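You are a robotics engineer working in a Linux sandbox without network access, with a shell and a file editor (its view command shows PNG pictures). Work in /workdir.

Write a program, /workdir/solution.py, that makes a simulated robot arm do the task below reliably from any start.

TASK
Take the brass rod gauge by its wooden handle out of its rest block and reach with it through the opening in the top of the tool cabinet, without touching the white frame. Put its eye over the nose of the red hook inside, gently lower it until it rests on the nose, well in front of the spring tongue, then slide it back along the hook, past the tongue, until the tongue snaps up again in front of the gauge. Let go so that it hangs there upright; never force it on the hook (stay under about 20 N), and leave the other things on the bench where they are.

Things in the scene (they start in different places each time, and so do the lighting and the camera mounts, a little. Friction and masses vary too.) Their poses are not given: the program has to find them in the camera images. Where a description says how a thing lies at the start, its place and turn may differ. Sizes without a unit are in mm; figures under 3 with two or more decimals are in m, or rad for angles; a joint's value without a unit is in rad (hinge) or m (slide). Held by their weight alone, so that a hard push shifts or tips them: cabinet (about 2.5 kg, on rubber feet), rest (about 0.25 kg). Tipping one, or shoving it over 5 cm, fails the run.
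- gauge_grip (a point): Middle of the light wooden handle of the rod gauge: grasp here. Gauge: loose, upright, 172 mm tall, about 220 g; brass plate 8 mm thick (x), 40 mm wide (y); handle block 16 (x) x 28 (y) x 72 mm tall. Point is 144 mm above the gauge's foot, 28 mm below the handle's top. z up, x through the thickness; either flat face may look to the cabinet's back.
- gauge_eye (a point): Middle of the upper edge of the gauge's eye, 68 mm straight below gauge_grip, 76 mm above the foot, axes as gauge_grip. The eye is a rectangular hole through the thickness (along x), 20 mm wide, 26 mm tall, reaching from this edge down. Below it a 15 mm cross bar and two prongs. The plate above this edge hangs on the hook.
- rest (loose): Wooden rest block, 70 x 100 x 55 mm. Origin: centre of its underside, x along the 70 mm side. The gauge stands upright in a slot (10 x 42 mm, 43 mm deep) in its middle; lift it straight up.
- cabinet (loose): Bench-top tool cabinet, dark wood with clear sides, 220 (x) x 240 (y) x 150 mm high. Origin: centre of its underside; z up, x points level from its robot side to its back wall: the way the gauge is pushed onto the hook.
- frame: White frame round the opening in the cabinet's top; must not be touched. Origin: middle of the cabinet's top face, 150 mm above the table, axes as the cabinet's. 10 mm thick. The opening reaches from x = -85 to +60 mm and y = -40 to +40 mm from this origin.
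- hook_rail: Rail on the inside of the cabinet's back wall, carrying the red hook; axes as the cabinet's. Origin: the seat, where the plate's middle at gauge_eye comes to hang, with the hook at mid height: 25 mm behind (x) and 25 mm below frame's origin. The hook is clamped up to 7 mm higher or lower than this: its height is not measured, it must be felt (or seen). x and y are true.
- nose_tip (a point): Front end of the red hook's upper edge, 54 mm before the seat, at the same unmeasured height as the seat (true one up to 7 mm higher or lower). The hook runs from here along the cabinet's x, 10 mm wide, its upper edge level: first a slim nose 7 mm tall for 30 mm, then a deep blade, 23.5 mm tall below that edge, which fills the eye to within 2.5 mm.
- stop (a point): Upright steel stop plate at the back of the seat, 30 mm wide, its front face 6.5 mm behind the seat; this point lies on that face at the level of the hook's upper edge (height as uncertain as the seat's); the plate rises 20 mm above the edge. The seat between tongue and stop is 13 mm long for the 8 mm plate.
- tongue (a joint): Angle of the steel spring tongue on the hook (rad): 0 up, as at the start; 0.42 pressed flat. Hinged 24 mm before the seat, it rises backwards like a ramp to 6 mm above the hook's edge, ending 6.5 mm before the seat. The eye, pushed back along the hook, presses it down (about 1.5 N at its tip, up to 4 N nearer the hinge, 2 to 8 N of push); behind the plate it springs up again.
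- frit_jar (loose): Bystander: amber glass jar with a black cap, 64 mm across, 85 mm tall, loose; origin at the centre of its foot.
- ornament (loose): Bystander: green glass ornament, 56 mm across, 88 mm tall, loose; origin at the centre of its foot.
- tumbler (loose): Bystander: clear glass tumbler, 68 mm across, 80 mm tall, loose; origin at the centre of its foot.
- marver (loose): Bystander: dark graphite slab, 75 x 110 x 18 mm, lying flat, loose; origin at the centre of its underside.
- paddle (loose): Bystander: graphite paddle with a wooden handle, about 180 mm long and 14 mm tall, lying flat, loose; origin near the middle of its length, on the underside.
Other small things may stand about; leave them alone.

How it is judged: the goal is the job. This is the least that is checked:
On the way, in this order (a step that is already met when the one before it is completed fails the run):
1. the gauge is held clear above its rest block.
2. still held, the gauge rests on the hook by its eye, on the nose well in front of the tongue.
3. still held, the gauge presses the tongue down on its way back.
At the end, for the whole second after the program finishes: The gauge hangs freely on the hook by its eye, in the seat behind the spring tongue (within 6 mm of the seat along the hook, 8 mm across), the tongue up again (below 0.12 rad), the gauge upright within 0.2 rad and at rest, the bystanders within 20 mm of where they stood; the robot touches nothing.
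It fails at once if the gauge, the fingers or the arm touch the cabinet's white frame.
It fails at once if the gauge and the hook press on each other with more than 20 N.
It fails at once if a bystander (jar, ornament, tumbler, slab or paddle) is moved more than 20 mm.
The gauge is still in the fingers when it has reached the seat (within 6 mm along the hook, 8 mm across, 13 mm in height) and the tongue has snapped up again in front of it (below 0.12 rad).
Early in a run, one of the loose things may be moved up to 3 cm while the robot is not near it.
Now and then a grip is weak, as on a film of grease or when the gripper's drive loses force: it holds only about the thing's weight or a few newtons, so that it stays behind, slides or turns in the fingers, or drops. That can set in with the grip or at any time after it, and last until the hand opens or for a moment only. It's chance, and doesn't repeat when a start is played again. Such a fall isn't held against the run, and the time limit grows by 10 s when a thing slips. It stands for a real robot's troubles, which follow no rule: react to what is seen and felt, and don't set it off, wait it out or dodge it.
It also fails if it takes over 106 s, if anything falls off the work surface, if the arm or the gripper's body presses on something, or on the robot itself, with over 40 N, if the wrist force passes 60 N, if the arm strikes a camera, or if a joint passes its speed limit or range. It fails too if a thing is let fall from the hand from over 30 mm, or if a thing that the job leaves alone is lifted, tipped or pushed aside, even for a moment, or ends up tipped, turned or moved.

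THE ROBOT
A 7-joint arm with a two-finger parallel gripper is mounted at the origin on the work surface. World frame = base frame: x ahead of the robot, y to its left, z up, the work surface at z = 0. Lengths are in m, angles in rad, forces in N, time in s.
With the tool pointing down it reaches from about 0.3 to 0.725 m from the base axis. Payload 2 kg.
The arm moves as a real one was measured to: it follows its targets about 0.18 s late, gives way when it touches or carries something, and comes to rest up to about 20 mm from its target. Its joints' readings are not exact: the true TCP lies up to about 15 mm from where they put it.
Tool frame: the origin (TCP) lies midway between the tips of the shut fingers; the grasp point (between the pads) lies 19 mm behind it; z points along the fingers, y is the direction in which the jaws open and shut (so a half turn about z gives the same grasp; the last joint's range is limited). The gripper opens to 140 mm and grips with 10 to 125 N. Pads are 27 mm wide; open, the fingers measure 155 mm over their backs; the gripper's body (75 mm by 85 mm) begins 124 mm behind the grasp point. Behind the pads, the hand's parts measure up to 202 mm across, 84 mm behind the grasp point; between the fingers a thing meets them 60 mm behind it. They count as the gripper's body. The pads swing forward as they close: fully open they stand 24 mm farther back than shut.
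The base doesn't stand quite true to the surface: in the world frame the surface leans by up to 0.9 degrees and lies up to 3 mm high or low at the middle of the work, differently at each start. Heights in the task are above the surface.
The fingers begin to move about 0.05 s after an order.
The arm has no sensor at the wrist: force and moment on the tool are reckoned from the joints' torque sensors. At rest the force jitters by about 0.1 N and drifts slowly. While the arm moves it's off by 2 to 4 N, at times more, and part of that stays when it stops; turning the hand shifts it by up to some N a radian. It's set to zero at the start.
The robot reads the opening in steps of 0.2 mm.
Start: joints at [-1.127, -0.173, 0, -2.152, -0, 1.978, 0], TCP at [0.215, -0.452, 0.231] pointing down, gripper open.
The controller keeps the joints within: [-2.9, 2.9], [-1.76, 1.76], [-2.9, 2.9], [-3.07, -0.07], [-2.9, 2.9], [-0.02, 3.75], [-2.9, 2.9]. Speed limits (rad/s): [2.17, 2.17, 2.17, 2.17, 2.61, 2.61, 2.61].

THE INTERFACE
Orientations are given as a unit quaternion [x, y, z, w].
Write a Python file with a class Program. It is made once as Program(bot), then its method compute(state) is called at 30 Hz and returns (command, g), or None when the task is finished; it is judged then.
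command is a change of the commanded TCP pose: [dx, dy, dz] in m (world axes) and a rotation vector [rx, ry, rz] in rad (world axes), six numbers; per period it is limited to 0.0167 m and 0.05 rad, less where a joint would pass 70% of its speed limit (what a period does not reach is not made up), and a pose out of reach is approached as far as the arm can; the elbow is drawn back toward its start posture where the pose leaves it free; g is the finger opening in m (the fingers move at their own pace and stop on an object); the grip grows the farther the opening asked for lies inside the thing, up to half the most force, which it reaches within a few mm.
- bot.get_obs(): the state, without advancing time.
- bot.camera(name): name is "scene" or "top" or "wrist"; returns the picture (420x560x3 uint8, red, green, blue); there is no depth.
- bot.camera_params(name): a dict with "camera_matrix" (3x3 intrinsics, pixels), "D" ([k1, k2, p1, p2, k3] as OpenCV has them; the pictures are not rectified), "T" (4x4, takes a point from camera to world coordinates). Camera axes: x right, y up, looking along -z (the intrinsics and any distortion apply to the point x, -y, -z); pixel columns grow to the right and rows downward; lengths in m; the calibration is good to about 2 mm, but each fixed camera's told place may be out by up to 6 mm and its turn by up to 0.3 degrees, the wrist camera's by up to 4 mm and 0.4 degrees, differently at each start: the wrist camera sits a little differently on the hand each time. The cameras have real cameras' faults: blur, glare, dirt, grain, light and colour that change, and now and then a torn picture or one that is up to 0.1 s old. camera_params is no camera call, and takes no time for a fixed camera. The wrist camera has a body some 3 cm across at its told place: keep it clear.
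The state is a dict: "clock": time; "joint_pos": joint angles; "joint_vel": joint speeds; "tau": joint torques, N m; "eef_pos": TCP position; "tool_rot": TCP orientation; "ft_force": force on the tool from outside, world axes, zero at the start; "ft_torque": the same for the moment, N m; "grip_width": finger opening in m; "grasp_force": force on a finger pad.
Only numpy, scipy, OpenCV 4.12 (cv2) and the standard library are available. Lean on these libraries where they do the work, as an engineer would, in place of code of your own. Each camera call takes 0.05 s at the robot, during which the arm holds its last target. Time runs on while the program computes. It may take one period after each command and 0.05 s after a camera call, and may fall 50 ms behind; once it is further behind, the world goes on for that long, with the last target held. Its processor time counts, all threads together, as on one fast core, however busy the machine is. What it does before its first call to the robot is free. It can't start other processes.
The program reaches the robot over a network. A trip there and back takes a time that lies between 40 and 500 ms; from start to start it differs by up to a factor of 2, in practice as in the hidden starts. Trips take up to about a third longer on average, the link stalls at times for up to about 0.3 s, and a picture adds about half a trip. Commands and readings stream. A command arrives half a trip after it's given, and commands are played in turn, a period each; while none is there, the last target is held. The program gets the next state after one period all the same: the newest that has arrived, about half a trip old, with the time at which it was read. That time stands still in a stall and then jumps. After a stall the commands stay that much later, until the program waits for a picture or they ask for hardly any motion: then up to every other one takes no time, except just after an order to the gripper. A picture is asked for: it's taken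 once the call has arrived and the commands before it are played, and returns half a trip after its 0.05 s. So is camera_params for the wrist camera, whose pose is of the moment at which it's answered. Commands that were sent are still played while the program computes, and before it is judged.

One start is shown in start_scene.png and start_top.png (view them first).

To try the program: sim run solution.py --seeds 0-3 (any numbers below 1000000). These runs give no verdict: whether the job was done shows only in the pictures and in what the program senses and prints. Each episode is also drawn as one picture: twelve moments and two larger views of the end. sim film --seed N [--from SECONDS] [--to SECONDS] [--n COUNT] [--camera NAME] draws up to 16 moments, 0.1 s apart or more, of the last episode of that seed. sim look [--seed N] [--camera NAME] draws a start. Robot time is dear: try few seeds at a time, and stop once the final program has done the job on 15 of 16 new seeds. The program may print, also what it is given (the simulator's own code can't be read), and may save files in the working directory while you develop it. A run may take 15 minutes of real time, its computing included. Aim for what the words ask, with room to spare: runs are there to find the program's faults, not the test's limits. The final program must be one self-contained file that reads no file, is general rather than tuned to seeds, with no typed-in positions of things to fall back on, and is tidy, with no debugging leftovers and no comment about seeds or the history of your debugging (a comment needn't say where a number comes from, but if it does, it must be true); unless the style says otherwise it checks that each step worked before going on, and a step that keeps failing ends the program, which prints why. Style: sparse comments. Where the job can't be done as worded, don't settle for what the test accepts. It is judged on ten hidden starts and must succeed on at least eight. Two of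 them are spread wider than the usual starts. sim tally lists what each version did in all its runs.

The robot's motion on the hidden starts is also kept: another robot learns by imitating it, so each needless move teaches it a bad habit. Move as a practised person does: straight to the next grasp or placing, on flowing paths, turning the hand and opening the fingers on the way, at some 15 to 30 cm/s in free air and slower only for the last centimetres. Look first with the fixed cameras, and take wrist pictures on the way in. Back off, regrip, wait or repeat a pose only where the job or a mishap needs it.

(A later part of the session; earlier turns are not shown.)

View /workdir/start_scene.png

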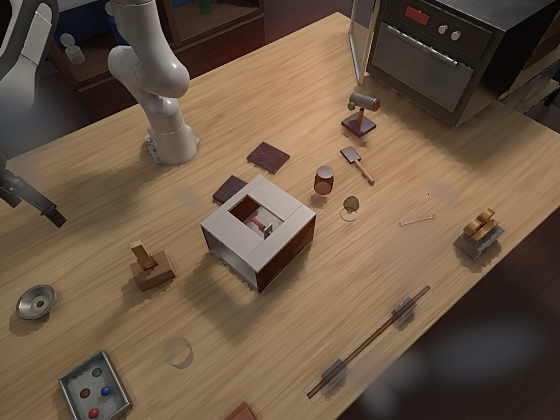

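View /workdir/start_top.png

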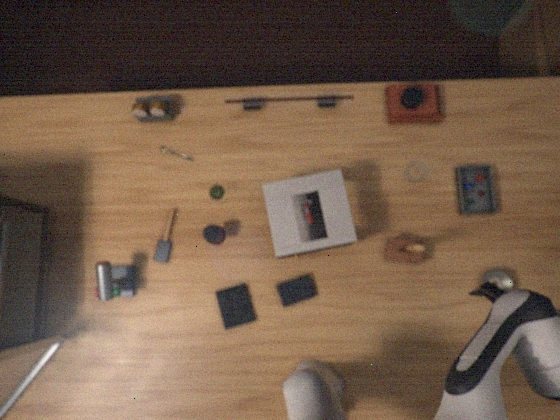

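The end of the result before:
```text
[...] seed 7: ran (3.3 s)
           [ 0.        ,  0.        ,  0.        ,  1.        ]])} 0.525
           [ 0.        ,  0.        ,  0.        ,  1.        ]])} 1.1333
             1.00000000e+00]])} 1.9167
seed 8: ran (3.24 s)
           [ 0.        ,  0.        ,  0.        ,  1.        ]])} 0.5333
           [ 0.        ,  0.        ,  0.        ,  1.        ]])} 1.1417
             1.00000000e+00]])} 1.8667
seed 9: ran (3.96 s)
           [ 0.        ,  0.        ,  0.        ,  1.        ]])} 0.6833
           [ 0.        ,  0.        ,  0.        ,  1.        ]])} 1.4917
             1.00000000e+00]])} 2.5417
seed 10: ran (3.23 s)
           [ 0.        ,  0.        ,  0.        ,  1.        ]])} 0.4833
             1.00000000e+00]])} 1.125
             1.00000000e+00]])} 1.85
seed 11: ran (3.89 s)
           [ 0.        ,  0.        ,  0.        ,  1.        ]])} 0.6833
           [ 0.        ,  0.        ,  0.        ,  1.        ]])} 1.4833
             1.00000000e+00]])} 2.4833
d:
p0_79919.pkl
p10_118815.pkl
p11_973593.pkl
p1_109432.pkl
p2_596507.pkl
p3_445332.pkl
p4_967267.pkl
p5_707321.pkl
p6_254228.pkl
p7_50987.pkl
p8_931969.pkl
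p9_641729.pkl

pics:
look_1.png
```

```bash
cd /workdir; cat > m.py <<'E'
import pickle,glob,cv2,numpy as np
D=[pickle.load(open(glob.glob('d/p%d_*'%k)[0],'rb')) for k in range(12)]
for n in('scene','top'):
    ims=[d[n][0][:,:,::-1] for d in D]
    cv2.imwrite('pics/m_%s.png'%n,np.vstack([np.hstack(ims[i:i+3]) for i in range(0,12,3)]))
from scipy.spatial.transform import Rotation as R
np.set_printoptions(precision=4,suppress=True)
for d in D:
    o=d['obs'];T=np.eye(4);T[:3,:3]=R.from_quat(o['tool_rot']).as_matrix();T[:3,3]=o['eef_pos']
    X=np.linalg.inv(T)@d['wrist_p']['T']
    print(d['scene_p']['T'][:3,3],d['top_p']['T'][:3,3],X[:3,3],R.from_matrix(X[:3,:3]).as_euler('xyz',degrees=True),o['eef_pos'],d['wrist_p']['camera_matrix'][0,0])
print(X,T)
E
python m.py
```

View /workdir/pics/m_scene.png

View /workdir/pics/m_top.png

```text
[ 0.9905 -0.3002  1.0182] [0.3324 0.0441 1.2408] [-0.0714 -0.0017 -0.2238] [167.5663   0.0029 -90.0228] [ 0.214  -0.4501  0.2298] 378.34999999999997
[ 1.0052 -0.3123  0.9745] [0.3302 0.0661 1.2616] [-0.0714 -0.0017 -0.2238] [167.5664   0.0028 -90.0226] [ 0.214  -0.4501  0.2298] 378.34999999999997
[ 1.0069 -0.2959  1.0014] [0.3226 0.0688 1.2636] [-0.0714 -0.0017 -0.2238] [167.5667   0.003  -90.0223] [ 0.214  -0.4501  0.2298] 378.34999999999997
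[ 0.9938 -0.3053  1.0088] [0.3202 0.0597 1.2602] [-0.0714 -0.0017 -0.2238] [167.5665   0.0026 -90.0228] [ 0.214  -0.4501  0.2298] 378.34999999999997
[ 1.0152 -0.2732  1.0049] [0.3268 0.0553 1.2674] [-0.0714 -0.0017 -0.2238] [167.5666   0.0028 -90.0223] [ 0.214  -0.4501  0.2298] 378.34999999999997
[ 0.9968 -0.3168  0.9987] [0.3248 0.0608 1.2496] [-0.0714 -0.0017 -0.2238] [167.5662   0.0027 -90.0223] [ 0.214  -0.4501  0.2298] 378.34999999999997
[ 1.0027 -0.3001  1.0076] [0.3651 0.0476 1.2569] [-0.0714 -0.0017 -0.2238] [167.5668   0.003  -90.0227] [ 0.214  -0.4501  0.2298] 378.34999999999997
[ 1.0286 -0.2912  0.9768] [0.3531 0.0751 1.2558] [-0.0714 -0.0017 -0.2238] [167.567    0.0026 -90.0231] [ 0.214  -0.4501  0.2298] 378.34999999999997
[ 0.9776 -0.3208  0.9796] [0.3026 0.0405 1.243 ] [-0.0714 -0.0017 -0.2238] [167.566    0.0028 -90.0227] [ 0.214  -0.4501  0.2298] 378.34999999999997
[ 1.0078 -0.2793  0.9876] [0.3377 0.0711 1.2651] [-0.0714 -0.0017 -0.2238] [167.5671   0.0031 -90.0221] [ 0.214  -0.4501  0.2298] 378.34999999999997
[ 1.0036 -0.2925  0.9974] [0.3643 0.0481 1.2727] [-0.0714 -0.0017 -0.2238] [167.5663   0.0027 -90.0225] [ 0.214  -0.4501  0.2298] 378.34999999999997
[ 0.9791 -0.2703  1.0053] [0.3141 0.0631 1.2659] [-0.0714 -0.0017 -0.2238] [167.5663   0.0027 -90.0226] [ 0.214  -0.4501  0.2298] 378.34999999999997
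[[-0.0004 -0.9765 -0.2153 -0.0714]
 [-1.      0.0004  0.0001 -0.0017]
 [-0.      0.2153 -0.9765 -0.2238]
 [ 0.      0.      0.      1.    ]] [[ 0.4294 -0.9031 -0.0012  0.214 ]
 [-0.9031 -0.4294  0.0026 -0.4501]
 [-0.0028 -0.     -1.      0.2298]
 [ 0.      0.      0.      1.    ]]
```

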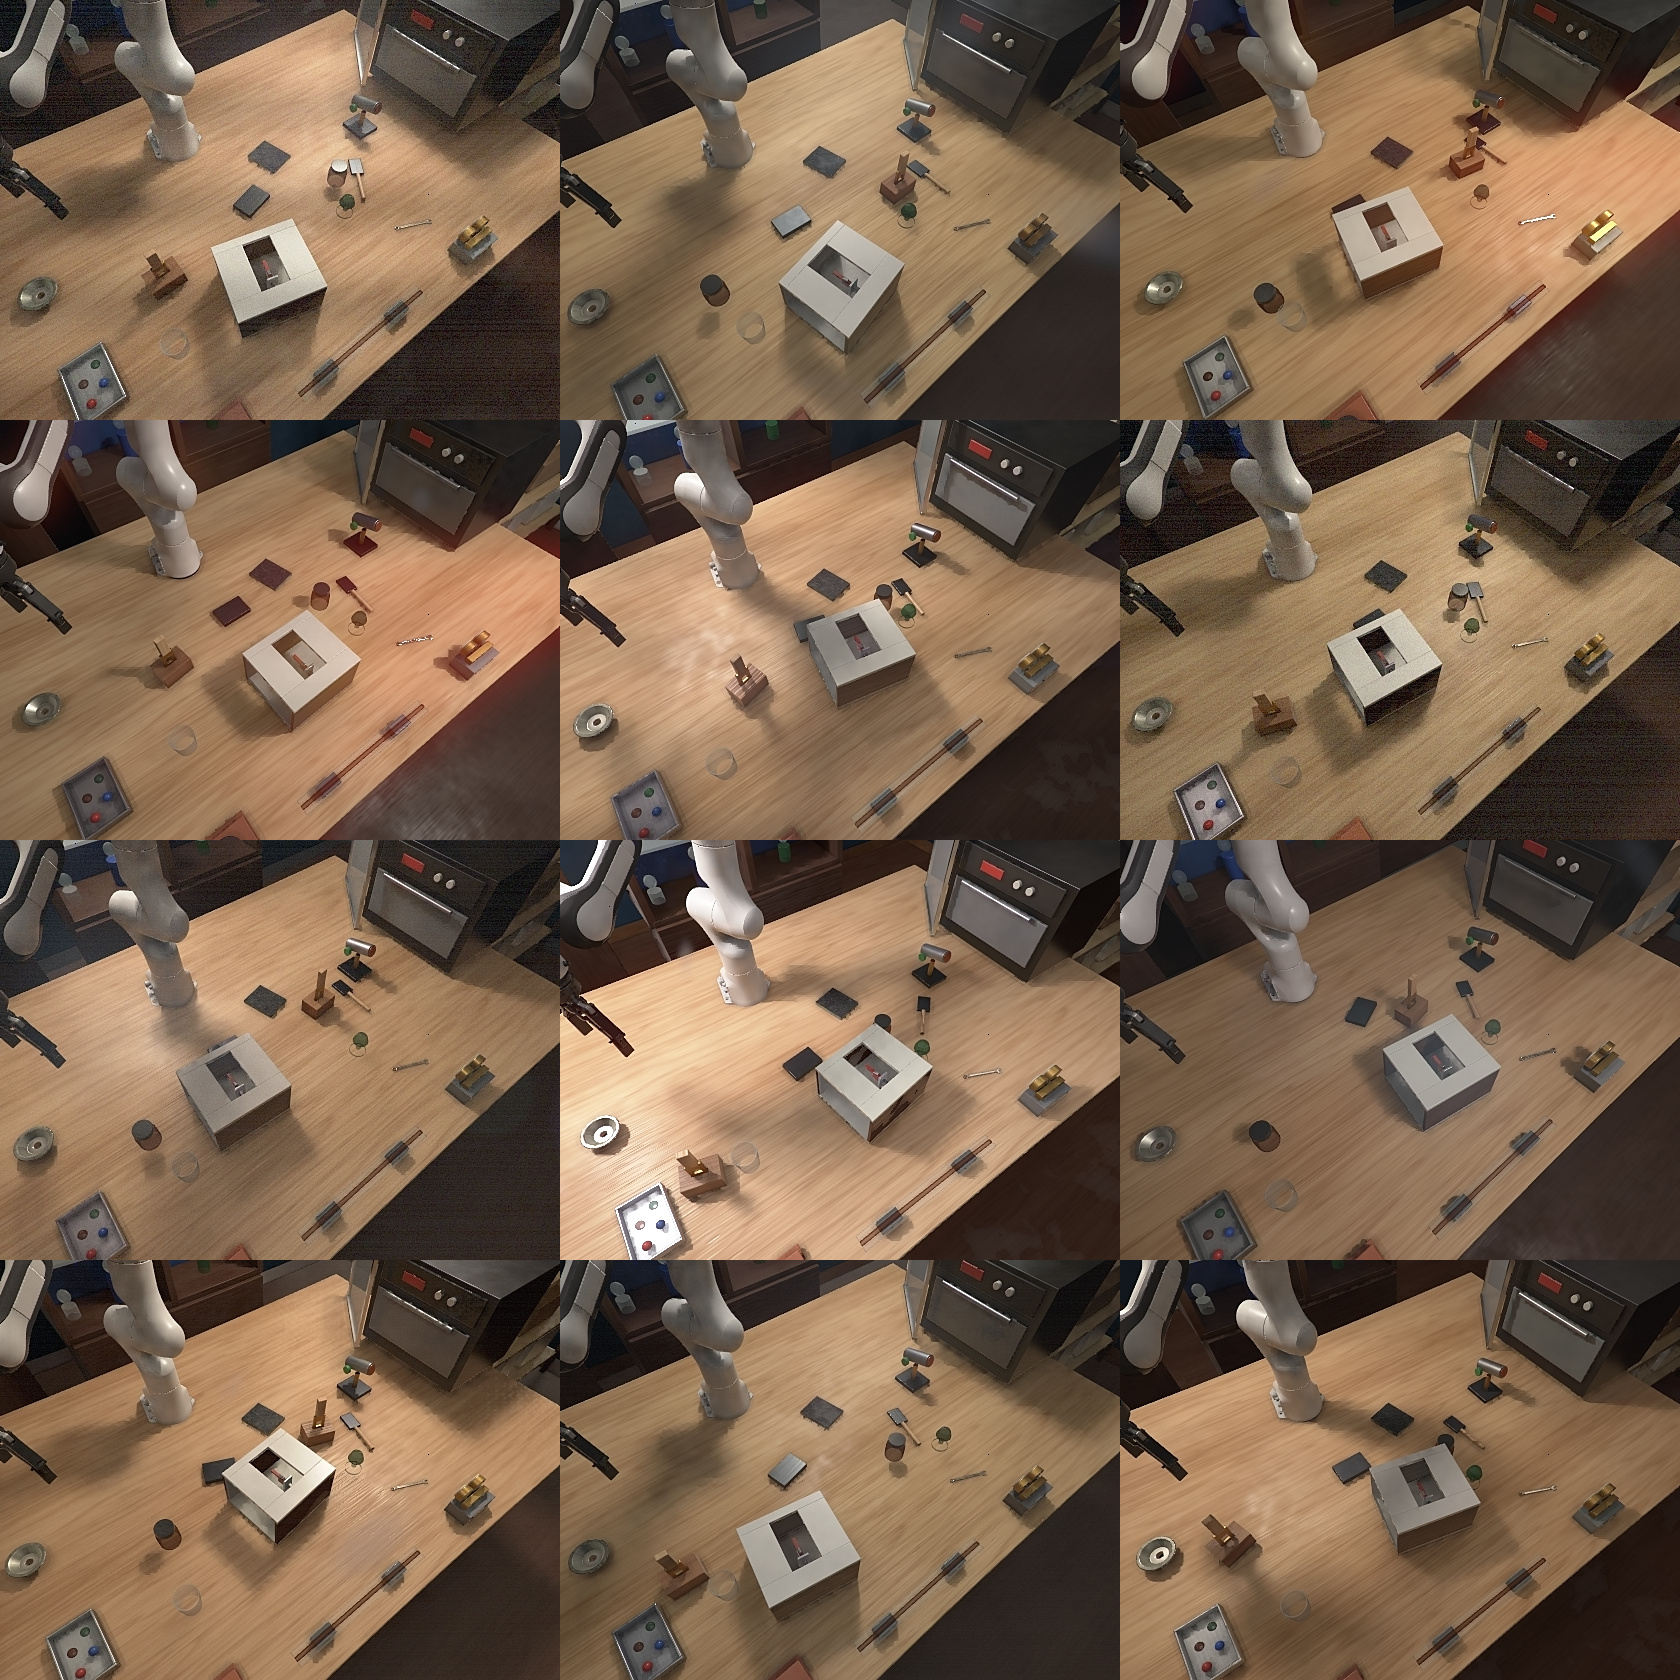

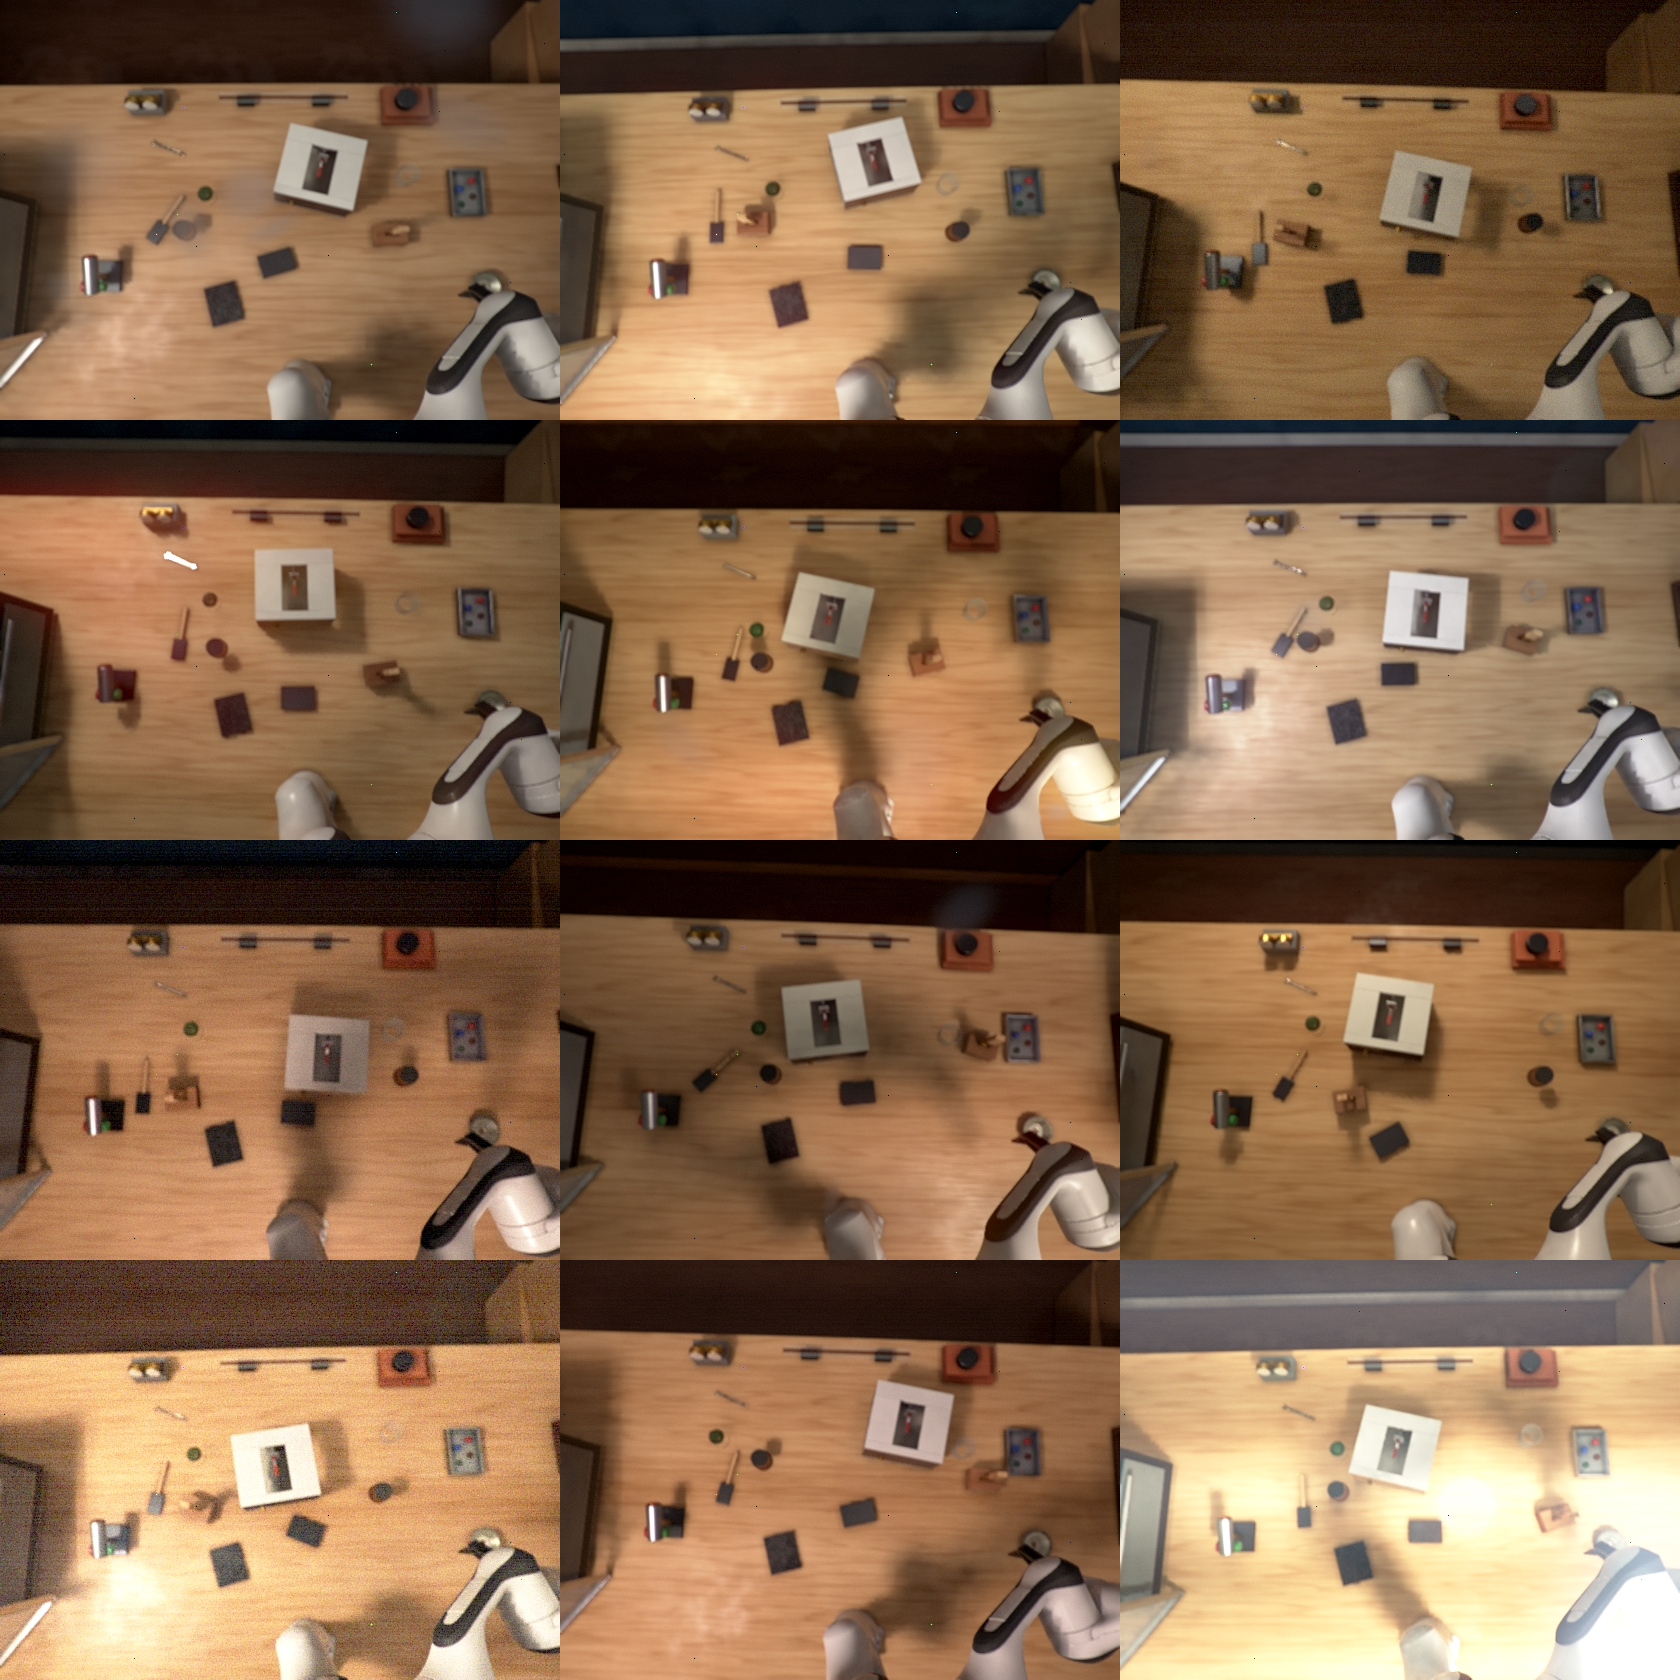

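```bash
cd /workdir; cat > m2.py <<'E'
import pickle,glob,cv2,numpy as np
D=[pickle.load(open(glob.glob('d/p%d_*'%k)[0],'rb')) for k in range(12)]
def cr(k,n,x,y,r=40,s=5): return cv2.resize(D[k][n][0][y-r:y+r,x-r:x+r,::-1],None,fx=400/2/r,fy=400/2/r,interpolation=cv2.INTER_CUBIC)
a=[cr(0,'scene',163,275),cr(1,'scene',338,180),cr(7,'scene',140,332),cr(8,'scene',290,160)]
b=[cr(0,'top',392,233),cr(1,'top',193,220),cr(7,'top',424,204),cr(8,'top',230,260)]
c=[cr(0,'scene',268,275,65),cr(1,'scene',280,285,70),cr(7,'scene',313,240,65),cr(8,'scene',322,230,65)]
cv2.imwrite('pics/z.png',np.vstack([np.hstack(a),np.hstack(b),np.hstack(c)]))
E
python m2.py
```

View /workdir/pics/z.png

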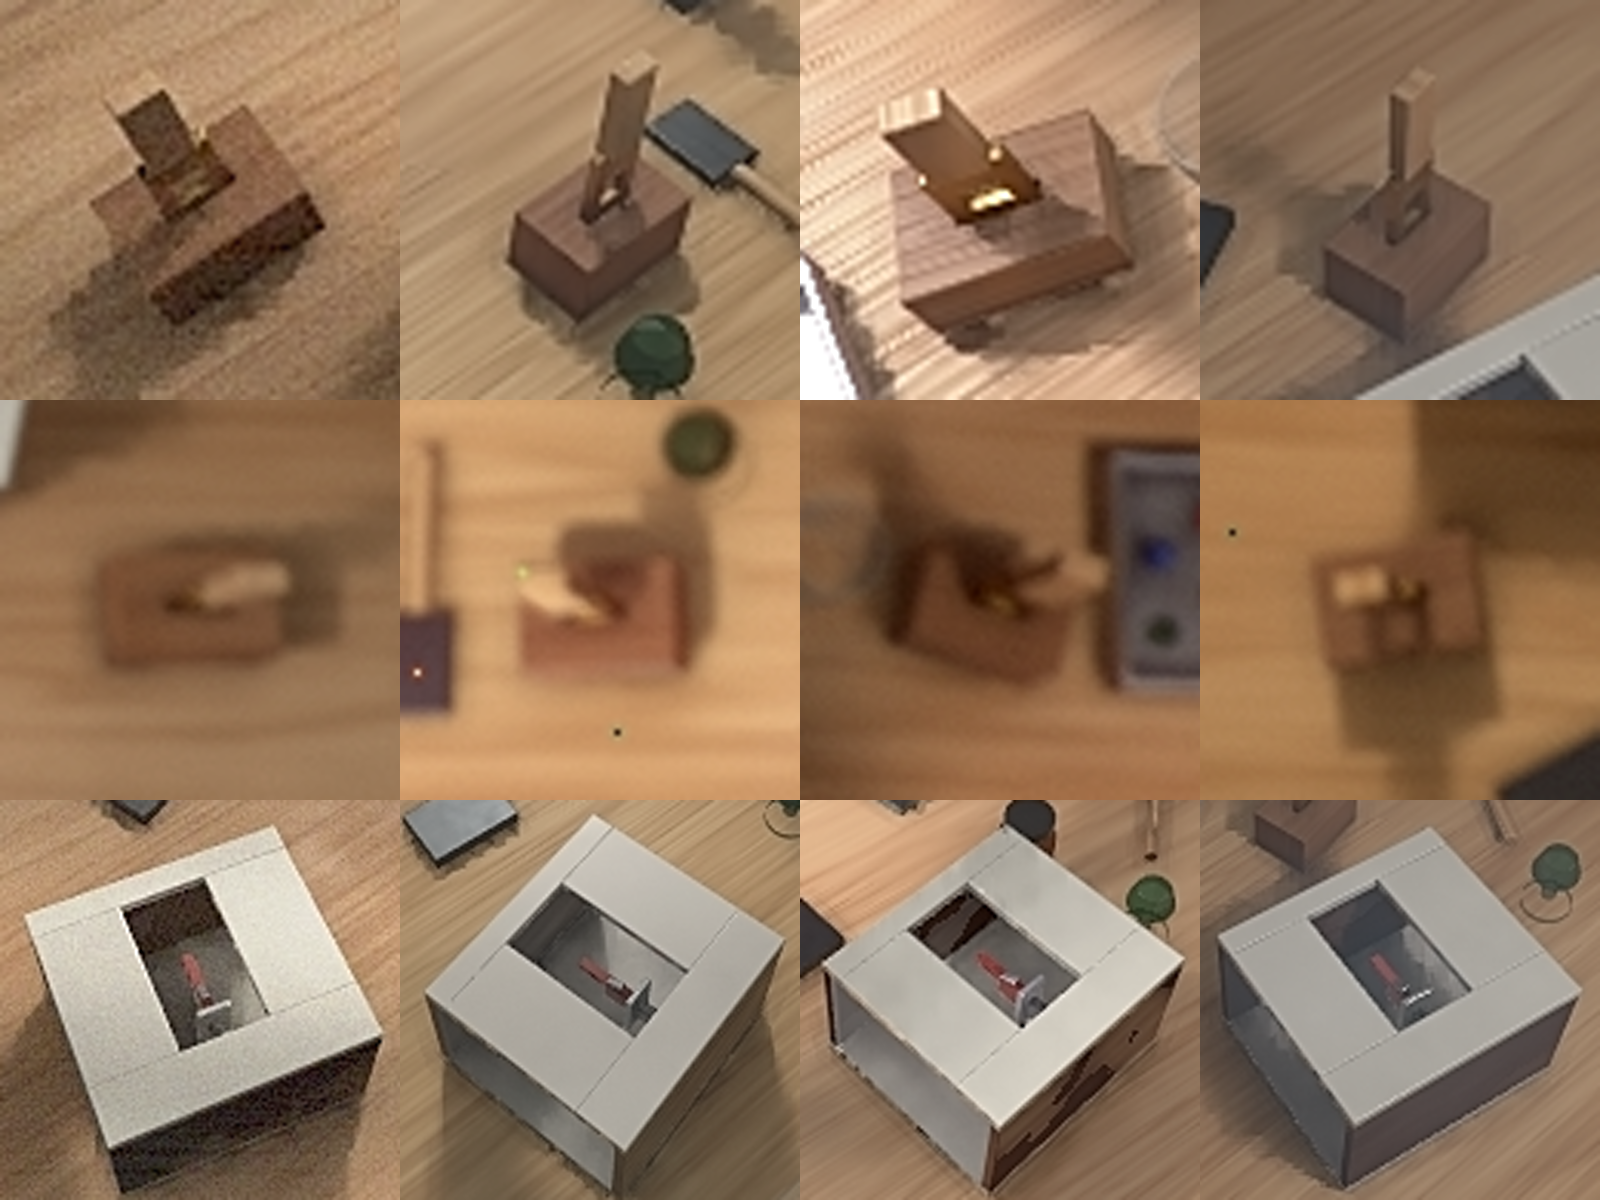

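```bash
cd /workdir; cat > vis.py <<'E'
import itertools

import cv2
import numpy as np
from scipy.ndimage import maximum_filter
from scipy.spatial.transform import Rotation as Rot

cv2.setNumThreads(1)
MM = 1e-3


def pose(p=(0, 0, 0), rotvec=(0, 0, 0)):
    T = np.eye(4)
    T[:3, :3] = Rot.from_rotvec(rotvec).as_matrix()
    T[:3, 3] = p
    return T


def apply(T, pts):
    return pts @ T[:3, :3].T + T[:3, 3]


def yaw_of(T):
    return np.arctan2(T[1, 0], T[0, 0])


def box_edges(box):
    """The twelve edges of a box (x0, x1, y0, y1, z0, z1)."""
    corners = list(itertools.product(box[0:2], box[2:4], box[4:6]))
    return [(a, b) for a, b in itertools.combinations(corners, 2) if sum(np.not_equal(a, b)) == 1]


def loop(*pts):
    return list(zip(pts, pts[1:] + pts[:1]))


class Model:
    """Straight edges, cut into short pieces, and the boxes that can hide them (given in mm)."""

    def __init__(self, edges, boxes, step):
        pts, halves = [], []
        for a, b in np.array(edges, float):
            n = max(1, round(np.linalg.norm(b - a) / step))
            pts += [a + (b - a) * (i + 0.5) / n for i in range(n)]
            halves += [(b - a) / n / 2] * n
        self.pts, self.halves = np.array(pts) * MM, np.array(halves) * MM
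        self.boxes = np.array(boxes, float).reshape(-1, 3, 2) * MM

    def hides(self, T, eye, pts):
        if not len(self.boxes):
            return np.zeros(len(pts), bool)
        inv = np.linalg.inv(T)
        eye = apply(inv, eye)
        ray = (apply(inv, pts) - eye + 1e-9)[:, None]
        t0 = (self.boxes[:, :, 0] + 0.1 * MM - eye) / ray
        t1 = (self.boxes[:, :, 1] - 0.1 * MM - eye) / ray
        enter, leave = np.minimum(t0, t1).max(2), np.maximum(t0, t1).min(2)
        return ((enter < leave) & (enter < 1) & (leave > 0)).any(1)


def rect(x0, x1, y0, y1, z):
    return loop((x0, y0, z), (x1, y0, z), (x1, y1, z), (x0, y1, z))


REST_BOX = (-35, 35, -50, 50, 0, 55)
HANDLE_BOX = (-8, 8, -14, 14, 100, 172)
PLATE_BOX = (-4, 4, -20, 20, 0, 100)
def raised(box, dz): return box[:4] + (box[4] + dz, box[5] + dz)
STAND_BOXES = [REST_BOX, raised(HANDLE_BOX, 12), raised(PLATE_BOX, 12)]
STAND = Model([e for b in STAND_BOXES for e in box_edges(b)], STAND_BOXES, 12)
FRAME = Model(rect(-110, 110, -120, 120, 150) + rect(-85, 60, -40, 40, 150), [], 15)


class View:
    """An undistorted picture with its camera."""

    def __init__(self, image, params, T=None):
        self.K = params["camera_matrix"]
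        self.T = (params["T"] if T is None else T) @ np.diag([1.0, -1, -1, 1])
        self.eye = self.T[:3, 3]
        self.P = self.K @ np.linalg.inv(self.T)[:3]
        self.image = cv2.undistort(image, self.K, params["D"]).astype(np.float32)
        self.log = np.log(cv2.GaussianBlur(self.image, (0, 0), 1.0) + 15)

    def project(self, pts):
        h = pts @ self.P[:, :3].T + self.P[:, 3]
        return h[..., :2] / h[..., 2:]

    def plan(self, z, origin, yaw, cell, size):
        """The picture as a map of the plane at height z: columns along x, rows along y."""
        M = pose((*origin, z), (0, 0, yaw))[:, [0, 1, 3]] @ np.array(
            [[cell, 0, -cell * (size[0] // 2)], [0, cell, -cell * (size[1] // 2)], [0, 0, 1]])
        return cv2.warpPerspective(self.log, self.P @ M, size, flags=cv2.INTER_LINEAR | cv2.WARP_INVERSE_MAP,
                                   borderMode=cv2.BORDER_REPLICATE)


def find_rectangles(views, rects, z, centre, reach, yaws, cell, count):
    """Best level poses of a set of rectangles (mm) at height z, by the contrast along their sides."""
    n = 2 * int((reach + np.abs(rects).max() * MM) / cell) + 5
    scores = np.zeros((len(yaws), n, n), np.float32)
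    mean = np.full((1, 3), 1 / 3, np.float32)
    for score, yaw in zip(scores, yaws):
        for view in views:
            plan = view.plan(z, centre, yaw, cell, (n, n))
            for axis in (0, 1):
                grad = cv2.Sobel(plan, cv2.CV_32F, 1 - axis, axis, ksize=1)
                for r in np.array(rects).reshape(-1, 2, 2) * MM / cell:
                    half = (r[1 - axis, 1] - r[1 - axis, 0]) / 2
                    g = cv2.blur(grad, (1, int(half) | 1) if axis == 0 else (int(half) | 1, 1))
                    g = cv2.sqrt(cv2.transform(g * g, mean))
                    g = g / (g + 0.08)
                    for across, along in itertools.product(r[axis], r[1 - axis].mean() + np.array([-half, half]) / 2):
                        shift = (round(along), round(across)) if axis == 0 else (round(across), round(along))
                        score += np.roll(g, (-shift[0], -shift[1]), (0, 1))
    grid = (np.arange(n) - n // 2) * cell
    scores *= np.hypot(*np.meshgrid(grid, grid)) < reach
    found = []
    for k, row, col in zip(*np.unravel_index(np.argsort(-scores.ravel()[::1])[:0], scores.shape)): pass
    peaks = np.argwhere((scores > 0.6 * scores.max()))
    peaks = peaks[np.argsort(-scores[tuple(peaks.T)])]
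    while len(peaks) and len(found) < count:
        k, row, col = peaks[0]
        found.append(pose((*centre, 0), (0, 0, yaws[k])) @ pose((grid[col], grid[row], 0)))
        xy = np.stack([grid[peaks[:, 2]], grid[peaks[:, 1]]], 1)
        c, s = np.cos(yaws[peaks[:, 0]]), np.sin(yaws[peaks[:, 0]])
        at = np.stack([c * xy[:, 0] - s * xy[:, 1], s * xy[:, 0] + c * xy[:, 1]], 1)
        peaks = peaks[(np.linalg.norm(at - at[0], axis=1) > 4 * cell) | (np.abs(peaks[:, 0] - k) > 2)]
    return found


def measure(view, model, T, reach, others=()):
    """Edge contrast across each visible piece of the model, within `reach` pixels of it."""
    pts = apply(T, model.pts)
    uv = view.project(pts)
    half = view.project(apply(T, model.pts + model.halves)) - uv
    length = np.linalg.norm(half, axis=1)
    seen = (length > 0.7) & (uv > 6).all(1) & (uv < np.array(view.image.shape[1::-1]) - 6).all(1)
    for m, Tm in ((model, T), *others):
        seen &= ~m.hides(Tm, view.eye, pts)
    uv, half = uv[seen], half[seen]
    normal = half[:, ::-1] * (1, -1) / length[seen, None]
    steps = np.arange(-reach - 2, reach + 2.1, 0.5)
    at = (uv[:, None, None] + half[:, None, None] * np.linspace(-0.75, 0.75, 5)[:, None, None]
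          + normal[:, None, None] * steps[:, None]).astype(np.float32)
    if not len(uv):
        return model.pts[seen], uv, normal, steps[2:-2], np.zeros((0, len(steps) - 4))
    strip = cv2.remap(view.image, at.reshape(-1, len(steps), 2), None, cv2.INTER_LINEAR, borderMode=cv2.BORDER_REPLICATE)
    strip = strip.reshape(len(uv), 5, len(steps), 3).mean(1)
    diff = strip[:, 4:] + strip[:, 3:-1] - strip[:, 1:-3] - strip[:, :-4]
    contrast = np.linalg.norm(diff / (strip.mean(1, keepdims=True) + 15), axis=2) / (2 * 3 ** 0.5)
    return model.pts[seen], uv, normal, steps[2:-2], contrast


def fit(views, model, T0, sigma, reaches, others=(), pivot=(0, 0, 0)):
    """Pull the model's edges onto the pictures' edges. `sigma` is the prior spread of the six
    pose parameters about T0, in the model's axes at `pivot`. Returns the pose and the share of edges found."""
    sigma, pivot = np.asarray(sigma, float), np.asarray(pivot, float)
    x = np.zeros(6)

    def placed(x):
        return T0 @ pose(pivot + x[:3], x[3:]) @ pose(-pivot)

    for reach in reaches:
        T = placed(x)
        nudged = [placed(x + 1e-5 * e) for e in np.eye(6)]
        J, r, w = [], [], []
        for view in views:
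            pts, uv, normal, steps, c = measure(view, model, T, reach, others)
            peak = (c[:, 1:-1] > c[:, :-2]) & (c[:, 1:-1] >= c[:, 2:])
            merit = peak * c[:, 1:-1] / (c[:, 1:-1] + 0.15) * np.exp(-(steps[1:-1] / reach) ** 2)
            rows, k = np.arange(len(c)), merit.argmax(1) + 1
            a, b, d = c[rows, k - 1], c[rows, k], c[rows, k + 1]
            r.append(steps[k] + 0.25 * np.clip((d - a) / (2 * b - a - d + 1e-9), -1, 1))
            w.append(peak.any(1) * b ** 2 / (b ** 2 + 0.06 ** 2))
            J.append(np.stack([((view.project(apply(N, pts)) - uv) * normal).sum(1) / 1e-5 for N in nudged], 1))
        J, r, w = np.concatenate(J), np.concatenate(r), np.concatenate(w)
        dx, scale = np.zeros(6), max(0.5, reach / 4)
        for _ in range(6):
            weight = w / (1 + ((r - J @ dx) / scale) ** 2) / scale ** 2
            dx = np.linalg.solve((J.T * weight) @ J + np.diag(sigma ** -2), (J.T * weight) @ r - x / sigma ** 2)
        x += dx
    return placed(x), (w * np.exp(-(r - J @ dx) ** 2)).sum() / max(len(w), 8)
E
cat > dbg.py <<'E'
from vis import *
def draw(view, items, others=(), s=4, box=None, size=400, gain=1):
    pts=[]
    for m,T in items:
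        p,uv,n,_,c=measure(view,m,T,2,others); pts.append(uv)
    a=np.concatenate(pts)
    if box is None:
        c=(a.min(0)+a.max(0))/2; r=(a.max(0)-a.min(0)).max()/2+10
    else: c=np.array(box[:2]); r=box[2]
    s=size/2/r
    M=np.array([[s,0,size/2-s*c[0]],[0,s,size/2-s*c[1]]])
    im=cv2.warpAffine(np.clip(view.image*gain,0,255).astype(np.uint8)[:,:,::-1].copy(),M,(size,size),flags=cv2.INTER_CUBIC)
    for uv,col in zip(pts,[(0,255,0),(255,255,0),(255,0,255),(0,255,255)]):
        for q in uv: cv2.circle(im,tuple(np.round((M@[*q,1])*16).astype(int)),20,col,-1,cv2.LINE_AA,4)
    return im
def sheet(ims,n,fn):
    ims=list(ims)
    while len(ims)%n: ims.append(ims[0]*0)
    cv2.imwrite(fn,np.vstack([np.hstack(ims[i:i+n]) for i in range(0,len(ims),n)]))
E
cat > t1.py <<'E'
import pickle,glob,time
from dbg import *
np.set_printoptions(precision=3,suppress=True)
D=[pickle.load(open(glob.glob('d/p%d_*'%k)[0],'rb')) for k in range(12)]
ims=[]
for d in D:
    t=time.process_time()
    V=[View(d[n][0],d[n+'_p']) for n in('scene','top')]
    c=find_rectangles(V,[(-110,110,-120,120),(-85,60,-40,40)],.15,(.55,0),.4,np.radians(np.arange(-45,46,5)),.006,3)
    t1=time.process_time()
    res=[[fit([v],FRAME,T,[.02,.02,1e-4,1e-4,1e-4,.1],(6,4,2)) for v in V] for T in c]
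    cab=max(res,key=lambda r:r[0][1]+r[1][1])
    t2=time.process_time()
    c=find_rectangles(V,[(-35,35,-50,50)],.055,(.5,0),.5,np.radians(np.arange(-90,90,10)),.005,12)
    t3=time.process_time()
    res=[[fit([v],STAND,T,[.02,.02,1e-4,1e-4,1e-4,.1],(4,3,2)) for v in V] for T in c]
    sc=[r[0][1]+r[1][1] for r in res];k=int(np.argmax(sc)); st=res[k]
    t4=time.process_time()
    print(np.diff([t,t1,t2,t3,t4]),k,np.array(sc))
    for r in(cab,st): print('   ',*[(np.r_[T[:2,3],yaw_of(T),q]) for T,q in r])
    ims+=[draw(v,[(m,r[0])],size=220) for m,rr in((FRAME,cab),(STAND,st)) for v,r in zip(V,rr)]
sheet(ims,8,'pics/z.png')
E
OMP_NUM_THREADS=1 python t1.py
```

View /workdir/pics/z.png

```text
[0.057 0.012 0.06  0.046] 0 [0.988 0.907 0.505 0.51  0.472 0.605 0.614 0.591 0.508 0.492 0.498 0.627]
    [ 0.648 -0.061 -0.245  0.798] [ 0.659 -0.062 -0.245  0.742]
    [0.385 0.064 0.293 0.454] [0.373 0.078 0.279 0.534]
[0.049 0.012 0.073 0.045] 7 [0.481 0.384 0.796 0.781 0.664 0.468 0.429 1.027 0.471 0.801 0.619 0.533]
    [ 0.691 -0.04   0.225  0.94 ] [ 0.681 -0.029  0.226  0.756]
    [0.51  0.355 0.04  0.755] [ 0.507  0.35  -0.01   0.273]
[0.048 0.012 0.064 0.046] 0 [1.272 0.882 0.947 0.82  0.698 0.905 0.608 0.628 0.558 0.549 0.614 0.484]
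    [ 0.574 -0.012 -0.201  0.959] [ 0.581 -0.014 -0.208  0.795]
    [ 0.455  0.421 -0.147  0.81 ] [ 0.459  0.416 -0.268  0.462]
[0.048 0.012 0.075 0.045] 2 [0.401 0.482 1.325 0.361 0.496 0.438 0.421 0.593 0.594 0.409 0.442 0.645]
    [0.648 0.05  0.047 0.905] [0.646 0.048 0.045 0.72 ]
    [ 0.392 -0.238  0.165  0.696] [ 0.386 -0.24   0.18   0.629]
[0.048 0.012 0.066 0.045] 6 [0.648 0.535 0.727 0.801 0.555 0.727 1.331 0.638 0.647 0.632 0.828 0.569]
    [ 0.571  0.121 -0.208  0.823] [ 0.574  0.117 -0.215  0.867]
    [ 0.437 -0.199  0.265  0.709] [ 0.441 -0.199  0.255  0.622]
[0.048 0.012 0.063 0.045] 10 [0.621 0.592 0.586 0.604 0.586 0.646 0.56  0.645 0.582 0.632 0.662 0.643]
    [ 0.577 -0.016 -0.1    0.962] [ 0.575 -0.013 -0.112  0.805]
    [ 0.605 -0.024  0.949  0.389] [ 0.606 -0.025  1.19   0.273]
[0.048 0.012 0.067 0.045] 1 [1.006 1.426 0.494 0.456 0.8   0.759 0.63  0.708 0.697 0.684 0.565 0.893]
    [ 0.523 -0.078 -0.058  0.853] [ 0.522 -0.08  -0.062  0.753]
    [0.383 0.379 0.134 0.834] [0.383 0.374 0.143 0.592]
[0.047 0.012 0.08  0.046] 1 [0.509 0.687 0.52  0.672 0.604 0.532 0.607 0.669 0.468 0.51  0.642 0.509]
    [0.626 0.103 0.142 0.844] [0.618 0.105 0.14  0.77 ]
    [ 0.566 -0.4    1.385  0.319] [ 0.572 -0.395  1.366  0.369]
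[0.048 0.012 0.066 0.046] 6 [0.441 0.42  0.382 0.304 0.464 0.375 0.562 0.399 0.42  0.412 0.493 0.404]
    [ 0.631  0.125 -0.135  0.793] [ 0.631  0.121 -0.13   0.732]
    [ 0.539  0.184 -0.32   0.245] [ 0.543  0.182 -0.191  0.317]
[0.048 0.012 0.071 0.045] 2 [0.734 0.619 0.864 0.736 0.606 0.533 0.628 0.645 0.635 0.841 0.572 0.467]
    [0.541 0.087 0.137 0.948] [0.549 0.086 0.134 0.675]
    [ 0.45   0.317 -0.453  0.406] [ 0.445  0.311 -0.463  0.458]
[0.049 0.012 0.073 0.045] 4 [0.553 0.42  0.434 0.495 0.728 0.565 0.4   0.563 0.423 0.49  0.428 0.564]
    [ 0.666 -0.145 -0.176  0.962] [ 0.661 -0.15  -0.178  0.804]
    [ 0.643 -0.14  -1.748  0.428] [ 0.652 -0.153 -1.479  0.3  ]
[0.048 0.012 0.071 0.046] 0 [1.182 0.411 0.593 0.502 0.636 0.464 0.497 0.337 0.69  0.547 0.414 0.364]
    [ 0.594  0.093 -0.232  0.89 ] [ 0.591  0.098 -0.234  0.683]
    [ 0.379 -0.42   0.302  0.863] [ 0.376 -0.417  0.313  0.32 ]
```

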